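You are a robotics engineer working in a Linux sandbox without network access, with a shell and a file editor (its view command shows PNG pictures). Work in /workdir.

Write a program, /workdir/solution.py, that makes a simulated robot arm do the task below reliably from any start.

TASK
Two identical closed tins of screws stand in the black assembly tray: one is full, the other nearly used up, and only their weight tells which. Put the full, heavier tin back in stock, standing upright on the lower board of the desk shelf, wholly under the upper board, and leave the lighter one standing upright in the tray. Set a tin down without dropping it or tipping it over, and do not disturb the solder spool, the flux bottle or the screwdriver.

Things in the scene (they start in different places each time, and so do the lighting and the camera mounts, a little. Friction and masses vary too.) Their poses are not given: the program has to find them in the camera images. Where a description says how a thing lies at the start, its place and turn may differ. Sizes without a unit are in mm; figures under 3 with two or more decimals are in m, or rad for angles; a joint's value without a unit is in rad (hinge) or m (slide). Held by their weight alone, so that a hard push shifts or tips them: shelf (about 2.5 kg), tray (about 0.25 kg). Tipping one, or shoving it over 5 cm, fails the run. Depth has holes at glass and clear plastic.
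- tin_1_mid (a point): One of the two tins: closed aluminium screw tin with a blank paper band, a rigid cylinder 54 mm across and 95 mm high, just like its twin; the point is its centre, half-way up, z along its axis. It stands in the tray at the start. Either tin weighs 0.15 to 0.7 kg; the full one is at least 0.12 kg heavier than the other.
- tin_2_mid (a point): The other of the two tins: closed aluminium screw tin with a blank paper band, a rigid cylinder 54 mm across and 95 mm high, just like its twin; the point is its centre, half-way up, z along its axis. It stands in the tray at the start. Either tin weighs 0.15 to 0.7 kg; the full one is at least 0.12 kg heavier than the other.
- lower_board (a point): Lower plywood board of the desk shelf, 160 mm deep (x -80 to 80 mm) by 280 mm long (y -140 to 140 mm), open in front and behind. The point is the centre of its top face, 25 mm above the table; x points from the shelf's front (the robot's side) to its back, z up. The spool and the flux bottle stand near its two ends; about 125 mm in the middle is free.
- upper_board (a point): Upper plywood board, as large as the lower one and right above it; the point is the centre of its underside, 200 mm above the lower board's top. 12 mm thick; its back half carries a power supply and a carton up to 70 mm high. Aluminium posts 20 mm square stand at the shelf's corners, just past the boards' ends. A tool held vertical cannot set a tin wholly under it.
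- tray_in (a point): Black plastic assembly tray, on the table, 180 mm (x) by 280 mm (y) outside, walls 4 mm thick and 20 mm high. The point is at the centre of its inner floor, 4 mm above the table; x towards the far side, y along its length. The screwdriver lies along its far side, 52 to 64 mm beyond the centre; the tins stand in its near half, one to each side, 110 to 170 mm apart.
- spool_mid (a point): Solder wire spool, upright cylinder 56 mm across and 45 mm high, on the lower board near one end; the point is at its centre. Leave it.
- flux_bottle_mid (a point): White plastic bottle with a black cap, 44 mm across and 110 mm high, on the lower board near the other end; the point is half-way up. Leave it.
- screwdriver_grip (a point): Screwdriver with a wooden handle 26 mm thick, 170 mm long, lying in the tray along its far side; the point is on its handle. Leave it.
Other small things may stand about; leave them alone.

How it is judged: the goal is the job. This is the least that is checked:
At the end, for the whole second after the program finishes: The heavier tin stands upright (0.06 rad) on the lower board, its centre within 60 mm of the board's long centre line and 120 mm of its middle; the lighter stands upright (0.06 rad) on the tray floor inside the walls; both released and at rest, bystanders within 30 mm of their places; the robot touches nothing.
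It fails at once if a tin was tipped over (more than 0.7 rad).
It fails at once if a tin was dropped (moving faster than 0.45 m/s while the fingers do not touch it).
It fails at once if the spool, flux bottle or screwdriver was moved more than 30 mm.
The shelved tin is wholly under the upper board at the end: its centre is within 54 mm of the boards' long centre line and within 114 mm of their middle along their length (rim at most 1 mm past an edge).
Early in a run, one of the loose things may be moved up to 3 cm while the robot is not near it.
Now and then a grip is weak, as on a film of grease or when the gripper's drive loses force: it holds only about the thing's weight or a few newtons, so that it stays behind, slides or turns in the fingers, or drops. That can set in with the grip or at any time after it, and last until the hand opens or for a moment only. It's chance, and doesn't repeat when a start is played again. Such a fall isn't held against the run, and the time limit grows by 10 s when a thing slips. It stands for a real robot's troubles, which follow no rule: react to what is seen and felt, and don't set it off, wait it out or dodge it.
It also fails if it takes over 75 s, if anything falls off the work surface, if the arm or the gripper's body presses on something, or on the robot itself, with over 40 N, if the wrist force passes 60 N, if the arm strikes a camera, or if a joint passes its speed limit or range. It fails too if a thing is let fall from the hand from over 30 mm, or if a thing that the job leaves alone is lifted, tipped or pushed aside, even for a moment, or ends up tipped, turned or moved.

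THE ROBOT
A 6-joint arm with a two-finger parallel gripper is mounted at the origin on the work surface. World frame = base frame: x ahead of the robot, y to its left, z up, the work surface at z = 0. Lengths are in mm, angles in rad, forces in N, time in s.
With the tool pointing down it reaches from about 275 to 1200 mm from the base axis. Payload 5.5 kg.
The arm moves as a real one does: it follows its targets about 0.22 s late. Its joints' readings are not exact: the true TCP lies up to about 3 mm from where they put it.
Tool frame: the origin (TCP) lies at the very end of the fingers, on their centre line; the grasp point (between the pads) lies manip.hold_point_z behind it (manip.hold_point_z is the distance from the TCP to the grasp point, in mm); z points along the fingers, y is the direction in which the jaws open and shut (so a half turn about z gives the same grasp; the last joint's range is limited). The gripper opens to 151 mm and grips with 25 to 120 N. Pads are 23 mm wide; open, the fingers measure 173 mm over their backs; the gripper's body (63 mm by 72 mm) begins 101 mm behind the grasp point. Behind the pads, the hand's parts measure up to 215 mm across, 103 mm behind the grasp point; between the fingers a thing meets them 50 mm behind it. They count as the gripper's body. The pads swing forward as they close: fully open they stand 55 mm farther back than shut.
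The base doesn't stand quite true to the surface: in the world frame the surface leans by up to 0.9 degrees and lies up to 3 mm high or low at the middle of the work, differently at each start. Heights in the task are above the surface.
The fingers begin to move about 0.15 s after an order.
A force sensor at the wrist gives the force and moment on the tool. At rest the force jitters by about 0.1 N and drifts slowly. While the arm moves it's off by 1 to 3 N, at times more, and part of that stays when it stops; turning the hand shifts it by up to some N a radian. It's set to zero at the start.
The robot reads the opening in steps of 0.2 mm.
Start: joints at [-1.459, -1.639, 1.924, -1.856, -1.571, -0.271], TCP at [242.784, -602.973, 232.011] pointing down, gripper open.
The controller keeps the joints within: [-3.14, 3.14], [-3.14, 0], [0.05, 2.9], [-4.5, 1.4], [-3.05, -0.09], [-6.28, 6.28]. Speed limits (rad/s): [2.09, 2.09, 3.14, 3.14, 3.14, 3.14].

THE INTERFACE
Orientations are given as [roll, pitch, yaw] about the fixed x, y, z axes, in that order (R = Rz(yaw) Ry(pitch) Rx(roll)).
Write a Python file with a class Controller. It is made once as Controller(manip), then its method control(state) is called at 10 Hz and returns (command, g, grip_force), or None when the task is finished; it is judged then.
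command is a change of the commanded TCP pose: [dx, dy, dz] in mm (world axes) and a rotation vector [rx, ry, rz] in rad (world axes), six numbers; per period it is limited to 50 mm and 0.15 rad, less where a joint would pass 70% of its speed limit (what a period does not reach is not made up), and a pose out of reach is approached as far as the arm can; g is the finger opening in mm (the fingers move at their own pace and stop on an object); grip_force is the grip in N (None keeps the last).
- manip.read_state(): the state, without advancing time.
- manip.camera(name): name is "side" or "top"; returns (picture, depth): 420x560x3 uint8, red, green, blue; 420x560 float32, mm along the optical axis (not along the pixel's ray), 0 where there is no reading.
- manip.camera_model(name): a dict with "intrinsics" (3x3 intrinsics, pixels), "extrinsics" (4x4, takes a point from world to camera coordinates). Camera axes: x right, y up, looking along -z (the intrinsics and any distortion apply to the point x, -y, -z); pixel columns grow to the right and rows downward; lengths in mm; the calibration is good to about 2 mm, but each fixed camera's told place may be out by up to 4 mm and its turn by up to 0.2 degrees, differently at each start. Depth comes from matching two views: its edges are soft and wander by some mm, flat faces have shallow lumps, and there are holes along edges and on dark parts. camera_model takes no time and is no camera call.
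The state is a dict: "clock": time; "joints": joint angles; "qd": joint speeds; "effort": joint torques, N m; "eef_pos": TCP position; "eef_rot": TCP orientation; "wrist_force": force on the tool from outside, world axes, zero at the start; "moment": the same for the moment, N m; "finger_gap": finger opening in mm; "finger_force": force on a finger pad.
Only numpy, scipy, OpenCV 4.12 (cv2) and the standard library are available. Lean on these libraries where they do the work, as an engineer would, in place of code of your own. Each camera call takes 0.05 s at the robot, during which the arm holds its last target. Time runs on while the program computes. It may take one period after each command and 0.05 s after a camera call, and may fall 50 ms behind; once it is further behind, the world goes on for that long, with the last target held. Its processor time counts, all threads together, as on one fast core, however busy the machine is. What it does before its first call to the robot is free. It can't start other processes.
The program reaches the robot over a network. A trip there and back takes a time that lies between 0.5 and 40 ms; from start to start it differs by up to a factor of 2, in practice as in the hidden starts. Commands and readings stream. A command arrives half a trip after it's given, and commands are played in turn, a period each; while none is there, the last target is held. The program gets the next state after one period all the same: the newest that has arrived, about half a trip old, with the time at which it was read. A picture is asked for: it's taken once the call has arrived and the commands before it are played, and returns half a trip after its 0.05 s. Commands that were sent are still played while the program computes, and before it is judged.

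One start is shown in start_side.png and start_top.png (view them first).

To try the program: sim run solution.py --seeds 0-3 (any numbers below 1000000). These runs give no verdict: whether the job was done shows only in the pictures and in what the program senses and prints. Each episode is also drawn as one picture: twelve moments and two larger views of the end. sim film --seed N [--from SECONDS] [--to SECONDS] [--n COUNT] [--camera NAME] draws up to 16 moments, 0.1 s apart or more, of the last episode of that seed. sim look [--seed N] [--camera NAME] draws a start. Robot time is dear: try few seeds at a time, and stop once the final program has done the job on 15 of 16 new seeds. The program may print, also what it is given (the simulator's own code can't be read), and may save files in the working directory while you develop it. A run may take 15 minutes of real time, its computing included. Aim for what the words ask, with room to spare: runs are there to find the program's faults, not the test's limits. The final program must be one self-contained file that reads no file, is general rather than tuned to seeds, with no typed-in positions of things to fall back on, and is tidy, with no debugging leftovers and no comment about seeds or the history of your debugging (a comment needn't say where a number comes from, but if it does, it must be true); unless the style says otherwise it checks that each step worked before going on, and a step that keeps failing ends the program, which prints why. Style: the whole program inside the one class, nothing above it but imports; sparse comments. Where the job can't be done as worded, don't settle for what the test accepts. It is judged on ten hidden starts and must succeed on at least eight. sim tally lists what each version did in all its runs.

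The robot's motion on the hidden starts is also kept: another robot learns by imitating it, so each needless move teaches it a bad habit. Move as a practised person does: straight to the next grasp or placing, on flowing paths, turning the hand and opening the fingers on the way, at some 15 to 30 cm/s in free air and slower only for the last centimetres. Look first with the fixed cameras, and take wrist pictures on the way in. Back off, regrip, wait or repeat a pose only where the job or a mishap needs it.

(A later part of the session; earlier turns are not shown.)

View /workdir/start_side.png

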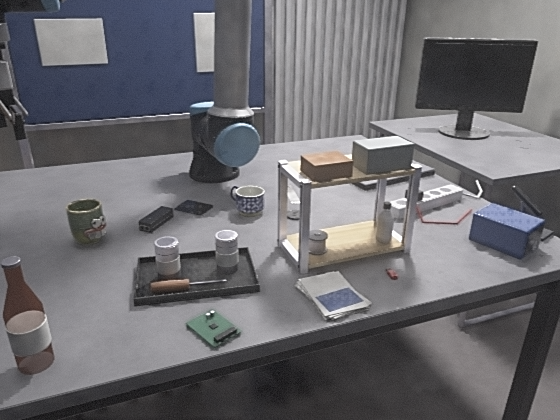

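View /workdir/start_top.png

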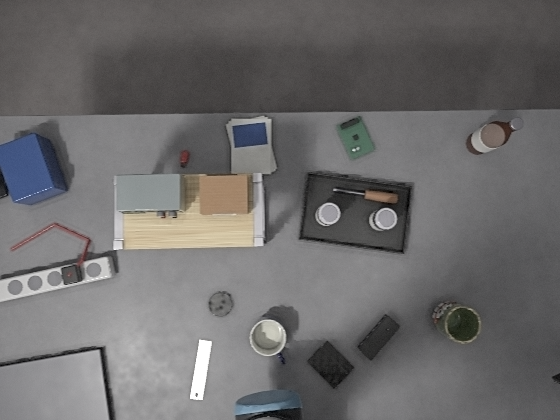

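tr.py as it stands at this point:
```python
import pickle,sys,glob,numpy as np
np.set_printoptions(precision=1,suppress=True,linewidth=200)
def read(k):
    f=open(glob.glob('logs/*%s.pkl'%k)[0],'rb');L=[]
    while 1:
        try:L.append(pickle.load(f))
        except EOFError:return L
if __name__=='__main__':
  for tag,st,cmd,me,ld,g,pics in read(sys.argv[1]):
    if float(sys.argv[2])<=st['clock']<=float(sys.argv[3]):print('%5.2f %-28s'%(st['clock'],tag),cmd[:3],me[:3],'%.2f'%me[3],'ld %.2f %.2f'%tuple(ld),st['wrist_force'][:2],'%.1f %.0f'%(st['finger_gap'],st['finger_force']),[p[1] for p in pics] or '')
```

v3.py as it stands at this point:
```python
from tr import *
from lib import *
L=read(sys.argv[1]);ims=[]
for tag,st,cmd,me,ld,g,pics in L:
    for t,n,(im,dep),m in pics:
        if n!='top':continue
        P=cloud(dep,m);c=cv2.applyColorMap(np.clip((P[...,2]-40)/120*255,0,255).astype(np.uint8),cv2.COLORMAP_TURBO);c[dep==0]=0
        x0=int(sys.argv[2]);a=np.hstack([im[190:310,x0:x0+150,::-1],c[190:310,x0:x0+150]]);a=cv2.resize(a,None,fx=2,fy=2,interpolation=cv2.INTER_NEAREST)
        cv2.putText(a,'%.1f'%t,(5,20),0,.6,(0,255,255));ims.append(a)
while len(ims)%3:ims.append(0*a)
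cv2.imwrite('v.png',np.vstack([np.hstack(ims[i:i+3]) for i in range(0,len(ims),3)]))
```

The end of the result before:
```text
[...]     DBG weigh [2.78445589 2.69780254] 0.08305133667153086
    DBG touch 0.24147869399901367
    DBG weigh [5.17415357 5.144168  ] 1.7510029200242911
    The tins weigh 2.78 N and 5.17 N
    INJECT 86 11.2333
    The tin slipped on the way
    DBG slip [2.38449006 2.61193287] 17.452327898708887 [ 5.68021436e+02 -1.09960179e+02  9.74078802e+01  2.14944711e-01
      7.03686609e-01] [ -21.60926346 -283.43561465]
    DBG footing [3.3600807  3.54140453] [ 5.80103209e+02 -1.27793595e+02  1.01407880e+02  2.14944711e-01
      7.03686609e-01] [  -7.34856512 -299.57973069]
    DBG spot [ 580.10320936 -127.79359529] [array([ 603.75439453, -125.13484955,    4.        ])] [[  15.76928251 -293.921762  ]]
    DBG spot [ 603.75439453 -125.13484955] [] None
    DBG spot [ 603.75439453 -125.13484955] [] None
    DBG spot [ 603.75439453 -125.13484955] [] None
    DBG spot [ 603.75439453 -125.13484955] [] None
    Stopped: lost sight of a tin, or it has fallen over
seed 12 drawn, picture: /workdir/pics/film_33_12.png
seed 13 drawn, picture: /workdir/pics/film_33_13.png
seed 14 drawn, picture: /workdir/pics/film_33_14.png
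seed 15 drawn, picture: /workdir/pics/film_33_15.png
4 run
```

```bash
cd /workdir; python3 tr.py 31660 0 0.3;python3 tr.py 31660 3 16 | cut -c1-150; python3 v3.py 31660 150; sim film --seed 12 --from 13 --to 15.5 --n 9 --camera top
```

View /workdir/v.png

View /workdir/pics/film_33_12.png

```text
 0.00 pick/reach/follow            [ 249.3 -596.3  257.5] [ 245.9 -604.2  259. ] -1.19 ld -0.06 -0.00 [0. 0.] 150.7 0 ['top', 'side']
 0.21 pick/reach/follow            [ 252.8 -588.5  256.1] [ 246.  -603.9  258.9] -1.19 ld -0.33 -0.02 [ 0.2 -0.7] 150.7 0 
 3.06 pick/reach/follow            [536.3  51.  124.7] [504.3 -22.4 143.8] 0.31 ld 7.38 0.26 [-0.4  0.3] 90.0 0 
 3.16 pick/reach/follow            [546.   68.2 117.7] [515.2   0.8 138. ] 0.37 ld 7.70 -0.21 [-0.6 -0. ] 90.0 0 ['top']
 3.31 pick/reach/follow            [554.9  79.8 109.8] [529.5  31.6 129.4] 0.44 ld 8.05 -0.07 [-0.2  0.3] 90.0 0 
 3.41 pick/reach/follow            [564.2  86.7  99.8] [537.7  47.9 124.2] 0.48 ld 8.12 -0.46 [0.2 0.3] 90.0 0 
 3.51 pick/reach/follow            [572.4  91.7  90.5] [546.3  62.  117.9] 0.51 ld 8.22 -0.15 [-1.   0.1] 90.0 0 
 3.61 pick/reach/follow            [579.4  95.9  82.6] [555.   73.1 110. ] 0.53 ld 8.33 -0.03 [-0.2  0.3] 90.0 0 
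 3.71 pick/reach/follow            [585.2  99.4  76. ] [563.4  81.4 101.3] 0.54 ld 8.41 -0.23 [ 0.2 -0. ] 90.0 0 
 3.81 pick/reach/follow            [589.8 102.2  70.8] [571.1  88.   92.7] 0.54 ld 8.41 0.26 [-0.4 -0.2] 90.0 0 
 3.91 pick/reach/follow            [593.1 104.2  67.1] [577.9  93.2  85. ] 0.54 ld 8.43 0.71 [0.3 0.8] 90.0 0 
 4.01 pick/reach/follow            [594.7 105.1  65.3] [583.7  97.3  78.3] 0.54 ld 8.48 -0.35 [0.8 0.6] 90.0 0 
 4.11 pick/reach/follow            [595.9 105.8  64. ] [588.2 100.5  73. ] 0.54 ld 8.53 0.03 [0.2 0.6] 90.0 0 
 4.21 pick/close/settle            [595.9 105.8  64. ] [591.5 102.8  69.1] 0.54 ld 8.49 0.36 [0.1 0.5] 90.0 0 
 4.31 pick/close                   [595.9 105.8  64. ] [593.6 104.3  66.5] 0.54 ld 8.53 0.35 [-0.   0.5] 90.0 0 
 4.41 pick/close                   [595.9 105.8  64. ] [594.8 105.2  65.1] 0.54 ld 8.47 0.17 [0.3 0.1] 90.0 0 
 4.51 pick/close                   [595.9 105.8  64. ] [595.4 105.6  64.5] 0.54 ld 8.52 0.21 [0.2 0.1] 83.7 0 
 4.61 pick/close                   [595.9 105.8  64. ] [595.7 105.7  64.2] 0.54 ld 8.50 0.19 [0.  0.2] 67.8 0 
 4.71 pick/close                   [595.9 105.8  64. ] [596.  105.7  64.3] 0.54 ld -5.06 -13.47 [2.1 1.3] 52.8 35 
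 4.81 pick/follow                  [595.9 105.8  66.4] [596.1 105.8  64.4] 0.54 ld -4.32 -7.86 [-3.7 -1.5] 52.8 35 
 4.91 pick/follow                  [595.9 105.8  73.7] [596.1 105.8  64.5] 0.54 ld -2.82 -4.63 [-1.7 -1.1] 52.8 35 
 5.01 pick/follow                  [595.9 105.8  84.1] [595.7 105.8  64.8] 0.54 ld 6.95 6.97 [-0.1  0.2] 52.8 34 
 5.11 pick/follow                  [595.9 105.8  91.8] [595.5 105.9  68.1] 0.54 ld 6.64 6.99 [-0.3 -0.2] 52.8 34 
 5.21 pick/follow                  [595.9 105.8  96.4] [595.5 105.8  74.5] 0.54 ld 6.31 6.54 [-0.2  0.1] 52.8 34 
 5.31 pick/follow                  [595.9 105.8  98. ] [595.6 105.8  82. ] 0.54 ld 5.97 5.66 [-0.3  0. ] 52.8 34 
 5.41 pick/settle                  [595.9 105.8  98. ] [595.7 105.8  88.6] 0.54 ld 5.84 5.68 [-0.   0.3] 52.8 34 ['top', 'side']
 5.62 pick/settle                  [595.9 105.8  98. ] [595.6 105.9  95.7] 0.54 ld 6.00 6.01 [-0.1 -0.2] 52.8 34 
 5.72 pick/weigh                   [595.9 105.8  98. ] [595.5 105.9  96.7] 0.54 ld 6.06 6.05 [ 0.1 -0.1] 52.8 34 
 5.82 pick/weigh                   [595.9 105.8  98. ] [595.6 105.9  97.3] 0.54 ld 3.91 3.98 [0.2 0.1] 52.8 34 
 5.92 pick/weigh                   [595.9 105.8  98. ] [595.7 105.8  97.6] 0.54 ld 3.60 3.16 [-0.  -0.8] 52.6 34 
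 6.02 pick/weigh                   [595.9 105.8  98. ] [595.7 105.9  97.6] 0.54 ld 3.65 3.34 [ 0.1 -0.5] 52.6 34 
 6.12 pick/release                 [595.9 105.8  98. ] [595.6 105.9  97.7] 0.54 ld 3.63 3.45 [ 0.2 -0.5] 52.6 34 ['top']
 6.27 pick/release                 [595.9 105.8  98. ] [595.6 105.9  97.7] 0.54 ld 3.75 3.49 [ 0.2 -0.5] 52.6 34 
 6.37 pick/release                 [595.9 105.8  98. ] [595.7 105.9  97.8] 0.54 ld 0.06 -0.12 [ 0.1 -0.2] 58.9 0 
 6.47 pick/reach/follow            [595.6 105.7  95.6] [595.9 105.8  98. ] 0.54 ld 0.02 -0.33 [-0.  -0.1] 74.9 0 ['top']
 6.62 pick/reach/follow            [594.7 105.2  88.3] [595.9 105.8  97.9] 0.54 ld -0.06 -0.29 [ 0.2 -0. ] 90.0 0 
 6.72 pick/reach/follow            [593.4 104.5  77.9] [595.8 105.8  96.9] 0.54 ld -0.31 -1.23 [ 0.2 -0. ] 90.0 0 
 6.82 pick/reach/follow            [592.4 104.   70.2] [595.4 105.5  93.4] 0.54 ld -0.34 -1.05 [0.1 0. ] 90.0 0 
 6.92 pick/reach/follow            [591.9 103.7  65.6] [594.7 105.   86.9] 0.54 ld -0.06 -1.09 [0.3 0.7] 90.0 0 
 7.02 pick/reach/follow            [591.7 103.6  64. ] [593.7 104.5  79.2] 0.54 ld 0.12 -0.19 [ 0.3 -0. ] 90.0 0 
 7.12 pick/close/settle            [591.7 103.6  64. ] [592.9 104.1  72.7] 0.54 ld 0.17 0.09 [-0.  -0.1] 90.0 0 
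 7.22 pick/close                   [591.7 103.6  64. ] [592.3 103.8  68.2] 0.54 ld 0.24 -0.30 [-0.4  0. ] 90.0 0 
 7.32 pick/close                   [591.7 103.6  64. ] [591.9 103.7  65.8] 0.54 ld 0.11 -0.19 [-0.2 -0.1] 90.0 0 
 7.42 pick/close                   [591.7 103.6  64. ] [591.8 103.7  64.8] 0.54 ld 0.04 -0.20 [ 0.4 -0.2] 83.7 0 
 7.52 pick/close                   [591.7 103.6  64. ] [591.7 103.6  64.3] 0.54 ld 0.02 -0.34 [ 0.2 -0.1] 67.8 0 
 7.62 pick/close                   [591.7 103.6  64. ] [591.8 103.6  64.3] 0.54 ld -13.37 -12.84 [5.2 3.2] 52.8 35 
 7.72 pick/follow                  [591.7 103.6  66.4] [591.9 103.6  64.4] 0.54 ld -4.75 -6.93 [-2.4 -0.8] 52.8 35 
 7.82 pick/follow                  [591.7 103.6  73.7] [591.9 103.6  64.4] 0.54 ld -3.14 -2.55 [-0.1  1.4] 52.8 34 
 7.92 pick/follow                  [591.7 103.6  84.1] [591.5 103.7  65. ] 0.54 ld 2.93 3.45 [0.2 0.2] 52.8 34 
 8.02 pick/follow                  [591.7 103.6  91.8] [591.5 103.6  68.4] 0.54 ld 2.75 3.58 [ 0.3 -0.3] 53.0 28 
 8.12 pick/follow                  [591.7 103.6  96.4] [591.6 103.6  74.8] 0.54 ld 2.27 2.68 [-0.4  0.7] 53.0 25 
 8.22 pick/follow                  [591.7 103.6  98. ] [591.6 103.6  82.3] 0.54 ld 2.02 2.45 [-0.1  1.6] 53.0 25 
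 8.32 pick/settle                  [591.7 103.6  98. ] [591.6 103.6  88.9] 0.54 ld 1.95 2.14 [-0.1  0.5] 53.0 25 ['top', 'side']
 8.53 pick/weigh                   [591.7 103.6  98. ] [591.6 103.6  96.1] 0.54 ld 1.41 1.89 [0.5 0.4] 53.0 22 
 8.62 pick/weigh                   [591.7 103.6  98. ] [591.6 103.7  97.1] 0.54 ld 1.42 1.85 [0.3 0.2] 53.0 22 
 8.72 pick/weigh                   [591.7 103.6  98. ] [591.6 103.6  97.5] 0.54 ld 1.41 1.92 [0.7 0.2] 53.0 22 
 8.82 pick/weigh                   [591.7 103.6  98. ] [591.6 103.6  97.7] 0.54 ld 1.46 1.92 [0.7 0.1] 53.0 22 
 8.93 pick/release                 [591.7 103.6  98. ] [591.5 103.6  97.8] 0.54 ld 1.76 2.20 [0.5 0.1] 52.8 25 ['top']
 9.07 pick/release                 [591.7 103.6  98. ] [591.6 103.6  97.8] 0.54 ld 1.81 2.28 [0.6 0.1] 52.8 25 
 9.18 pick/release                 [591.7 103.6  98. ] [591.6 103.7  97.9] 0.54 ld -0.06 -0.11 [-0.1 -0.1] 59.1 0 
 9.28 pick/reach/follow            [591.6 103.9  95.4] [591.7 103.6  98. ] 0.54 ld -0.03 -0.20 [-0.1 -0.1] 75.3 0 ['top']
 9.43 pick/reach/follow            [591.5 104.6  87.8] [591.7 103.6  97.9] 0.54 ld -0.11 -0.13 [-0.2 -0.1] 90.0 0 
 9.53 pick/reach/follow            [591.3 105.6  77.3] [591.7 103.8  96.8] 0.54 ld -0.27 -0.47 [ 0.1 -0.2] 90.0 0 
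 9.62 pick/reach/follow            [591.2 106.4  69.8] [591.7 104.   93.2] 0.54 ld -0.28 -1.07 [0.3 0. ] 90.0 0 
 9.72 pick/reach/follow            [591.1 106.8  65.5] [591.7 104.6  86.5] 0.54 ld -0.14 -0.16 [ 0.5 -0.5] 90.0 0 
 9.82 pick/reach/follow            [591.1 106.9  64. ] [591.6 105.3  78.8] 0.54 ld 0.08 0.33 [0.1 0.2] 90.0 0 
 9.93 pick/close/settle            [591.1 106.9  64. ] [591.4 106.   72.4] 0.54 ld 0.20 0.45 [-0.1 -0.1] 90.0 0 
10.03 pick/close                   [591.1 106.9  64. ] [591.2 106.5  68. ] 0.54 ld 0.15 0.08 [ 0.1 -0.2] 90.0 0 
10.12 pick/close                   [591.1 106.9  64. ] [591.1 106.7  65.7] 0.54 ld 0.08 0.43 [0.2 0. ] 90.0 0 
10.22 pick/close                   [591.1 106.9  64. ] [591.1 106.8  64.8] 0.54 ld 0.00 0.38 [0.4 0.1] 83.7 0 
10.32 pick/close                   [591.1 106.9  64. ] [591.1 106.9  64.3] 0.54 ld 0.03 0.28 [0.5 0.1] 67.8 0 
10.43 pick/close                   [591.1 106.9  64. ] [591.3 106.8  64.4] 0.54 ld -13.88 -14.22 [2.1 1.5] 52.8 35 
10.53 pick/follow                  [591.1 106.9  66.4] [591.4 106.8  64.5] 0.54 ld -5.55 -8.98 [-3.2 -1.7] 52.8 34 
10.62 pick/follow                  [591.1 106.9  73.7] [591.4 106.8  64.6] 0.54 ld -4.14 -5.78 [-1.2 -1.1] 52.8 34 
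10.72 pick/follow                  [591.1 106.9  84.1] [590.9 106.8  64.9] 0.54 ld 6.87 6.78 [-0.4 -0.4] 52.8 34 
10.82 pick/follow                  [591.1 106.9  91.8] [590.7 106.9  68.1] 0.54 ld 6.59 6.43 [0.4 0. ] 52.8 34 
10.93 pick/follow                  [591.1 106.9  96.4] [590.8 106.9  74.5] 0.54 ld 6.14 6.02 [-0.2  0.1] 52.8 34 
11.03 pick/follow                  [591.1 106.9  98. ] [590.9 106.9  82. ] 0.54 ld 5.88 5.45 [ 0.6 -0.1] 52.8 34 
11.12 pick/settle                  [591.1 106.9  98. ] [590.9 106.9  88.6] 0.54 ld 5.72 4.97 [ 0.3 -0.5] 52.8 34 ['top', 'side']
11.33 pick/settle                  [591.1 106.9  98. ] [590.8 107.   95.7] 0.54 ld 5.86 5.54 [-0.2  0.1] 52.8 34 
11.43 pick/weigh                   [591.1 106.9  98. ] [590.7 107.   96.7] 0.54 ld 5.97 5.40 [ 0.2 -0.1] 52.8 34 
11.53 pick/weigh                   [591.1 106.9  98. ] [590.7 107.   97.1] 0.54 ld 6.04 5.53 [ 0.2 -0.1] 52.8 34 
11.63 pick/weigh                   [591.1 106.9  98. ] [590.7 107.   97.3] 0.54 ld 6.07 5.62 [ 0.1 -0. ] 52.8 34 
11.73 pick/weigh                   [591.1 106.9  98. ] [590.6 107.   97.4] 0.54 ld 6.06 5.59 [0. 0.] 52.8 34 
11.83 put_back/set_down/follow     [591.1 106.9  95.4] [590.7 107.   97.4] 0.54 ld 6.07 5.55 [ 0. -0.] 52.8 34 ['top']
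11.98 put_back/set_down/follow     [591.1 106.9  88.1] [590.7 107.   97.3] 0.54 ld 5.89 5.41 [ 0.2 -0.1] 52.8 34 
12.08 put_back/set_down/follow     [591.1 106.9  79.4] [590.7 107.   96.3] 0.54 ld 5.61 5.26 [-0.  -0.2] 52.8 34 
12.18 put_back/set_down/follow     [591.1 106.9  71.5] [590.8 107.   92.8] 0.54 ld 5.72 5.17 [-0.1 -0.2] 52.8 34 
12.28 put_back/set_down/follow     [591.1 106.9  66.7] [590.9 106.9  86.8] 0.54 ld 5.91 5.21 [ 0.2 -0. ] 52.8 34 
12.38 put_back/set_down/follow     [591.1 106.9  65. ] [590.9 106.9  79.7] 0.54 ld 6.14 6.25 [ 0.1 -0.3] 52.8 34 
12.48 put_back/set_down            [591.1 106.9  64.2] [590.8 106.9  73.2] 0.54 ld 6.38 6.11 [0.1 0.3] 52.8 34 
12.58 put_back/set_down            [591.1 106.9  63.4] [590.7 106.9  68.7] 0.54 ld 6.34 5.93 [-0.2  0.7] 52.8 34 
12.68 put_back/set_down            [591.1 106.9  62.6] [590.7 107.   66. ] 0.54 ld 6.23 5.97 [0.  0.3] 52.8 34 
12.78 put_back/set_down            [591.1 106.9  64.6] [590.8 107.   64.6] 0.54 ld -1.79 -3.91 [-2.4 -0.2] 52.8 35 
12.88 put_back/release             [591.1 106.9  64.6] [591.4 107.   64.4] 0.54 ld -10.34 -14.28 [-4.8  0.1] 52.8 35 
12.98 put_back/release             [591.1 106.9  64.6] [591.5 107.   64.5] 0.54 ld -8.35 -8.65 [-0.5  1.6] 52.8 35 
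13.08 put_back/release             [591.1 106.9  64.6] [591.2 106.9  64.3] 0.54 ld 0.23 -0.16 [-0.3 -0.2] 59.1 0 
13.18 pick/reach/follow            [589.4 105.9  66.5] [591.1 106.9  64.4] 0.54 ld -0.05 -0.53 [-0.3  0. ] 75.1 0 
13.28 pick/reach/follow            [587.  104.4  69.2] [591.  106.8  64.5] 0.54 ld -0.19 -0.29 [0.1 0.1] 89.5 0 
13.38 pick/reach/follow            [582.1 101.5  74.6] [590.3 106.5  65.3] 0.54 ld -0.10 -0.05 [0.3 0.2] 90.0 0 
13.48 pick/reach/follow            [575.4  97.5  82.2] [588.8 105.5  67. ] 0.54 ld -0.07 0.13 [ 0.2 -0. ] 90.0 0 
13.58 pick/reach/follow            [567.6  92.7  91. ] [585.9 103.7  70.3] 0.54 ld -0.03 0.29 [1.  0.2] 90.0 0 
13.68 pick/reach/follow            [560.9  88.7  98.6] [581.4 100.7  75.6] 0.54 ld -0.09 0.10 [-0.2 -0. ] 90.0 0 
13.78 pick/reach/follow            [555.3  85.6 105.1] [575.4  96.8  82.5] 0.54 ld -0.11 -0.25 [ 0.  -0.4] 90.0 0 
13.88 pick/reach/follow            [550.9  84.3 110.6] [569.   92.7  90.1] 0.54 ld -0.15 -1.45 [ 0.3 -0.4] 90.0 0 
13.98 pick/reach/follow            [547.8  86.  115.4] [562.7  89.   97.3] 0.54 ld -0.05 -0.37 [-0.   0.1] 90.0 0 
14.08 pick/reach/follow            [545.9  93.2 120.6] [557.2  86.4 103.7] 0.54 ld 0.06 -0.40 [ 0.6 -0.5] 90.0 0 
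14.18 pick/reach/follow            [545.9 106.9 124.9] [552.8  85.9 109.4] 0.54 ld 0.11 -0.22 [ 0.1 -0.8] 90.0 0 
14.28 pick/reach/follow            [547.6 126.2 128. ] [549.6  88.8 114.7] 0.55 ld 0.14 -0.84 [-0.1 -1.4] 90.0 0 
14.38 pick/reach/follow            [551.1 150.6 129.1] [547.8  96.4 119.5] 0.55 ld 0.07 -0.68 [-0.5 -1.2] 90.0 0 
14.48 pick/reach/follow            [555.9 173.9 127.2] [547.7 109.2 123.3] 0.55 ld 0.02 -0.90 [-0.2 -0.4] 90.0 0 
14.58 pick/reach/follow            [561.7 191.5 122.8] [549.3 126.9 125.7] 0.55 ld -0.20 -0.57 [ 0.1 -0.1] 90.0 0 ['top']
14.73 pick/reach/follow            [568.4 203.1 116.1] [553.6 155.5 126.4] 0.55 ld -0.29 -0.67 [0.1 0.8] 90.0 0 
14.83 pick/reach/follow            [577.4 211.  106.3] [557.4 171.6 124.9] 0.55 ld -0.34 -1.21 [0.  0.5] 90.0 0 
14.93 pick/reach/follow            [586.3 216.6  96.1] [562.6 185.9 121.3] 0.55 ld -0.36 -0.66 [-0.4  0.4] 90.0 0 
15.03 pick/reach/follow            [594.4 221.6  87. ] [569.4 197.5 115.2] 0.55 ld -0.32 0.10 [-0.2 -0.3] 90.0 0 
15.13 pick/reach/follow            [601.3 225.9  79.1] [577.3 206.4 107.1] 0.55 ld -0.20 -0.60 [-0.4  0.8] 90.0 0 
15.23 pick/reach/follow            [606.9 229.3  72.7] [585.4 213.4  98.3] 0.55 ld -0.15 0.06 [0.  0.4] 90.0 0 
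15.33 pick/reach/follow            [611.1 232.   68. ] [593.  219.2  89.6] 0.55 ld -0.12 -0.30 [0.1 0.2] 90.0 0 
15.43 pick/reach/follow            [612.9 233.1  65.9] [600.  224.   82.4] 0.56 ld -26.35 -36.03 [-8.9  5.3] 90.0 0 
picture: /workdir/pics/part_0_12.png
```

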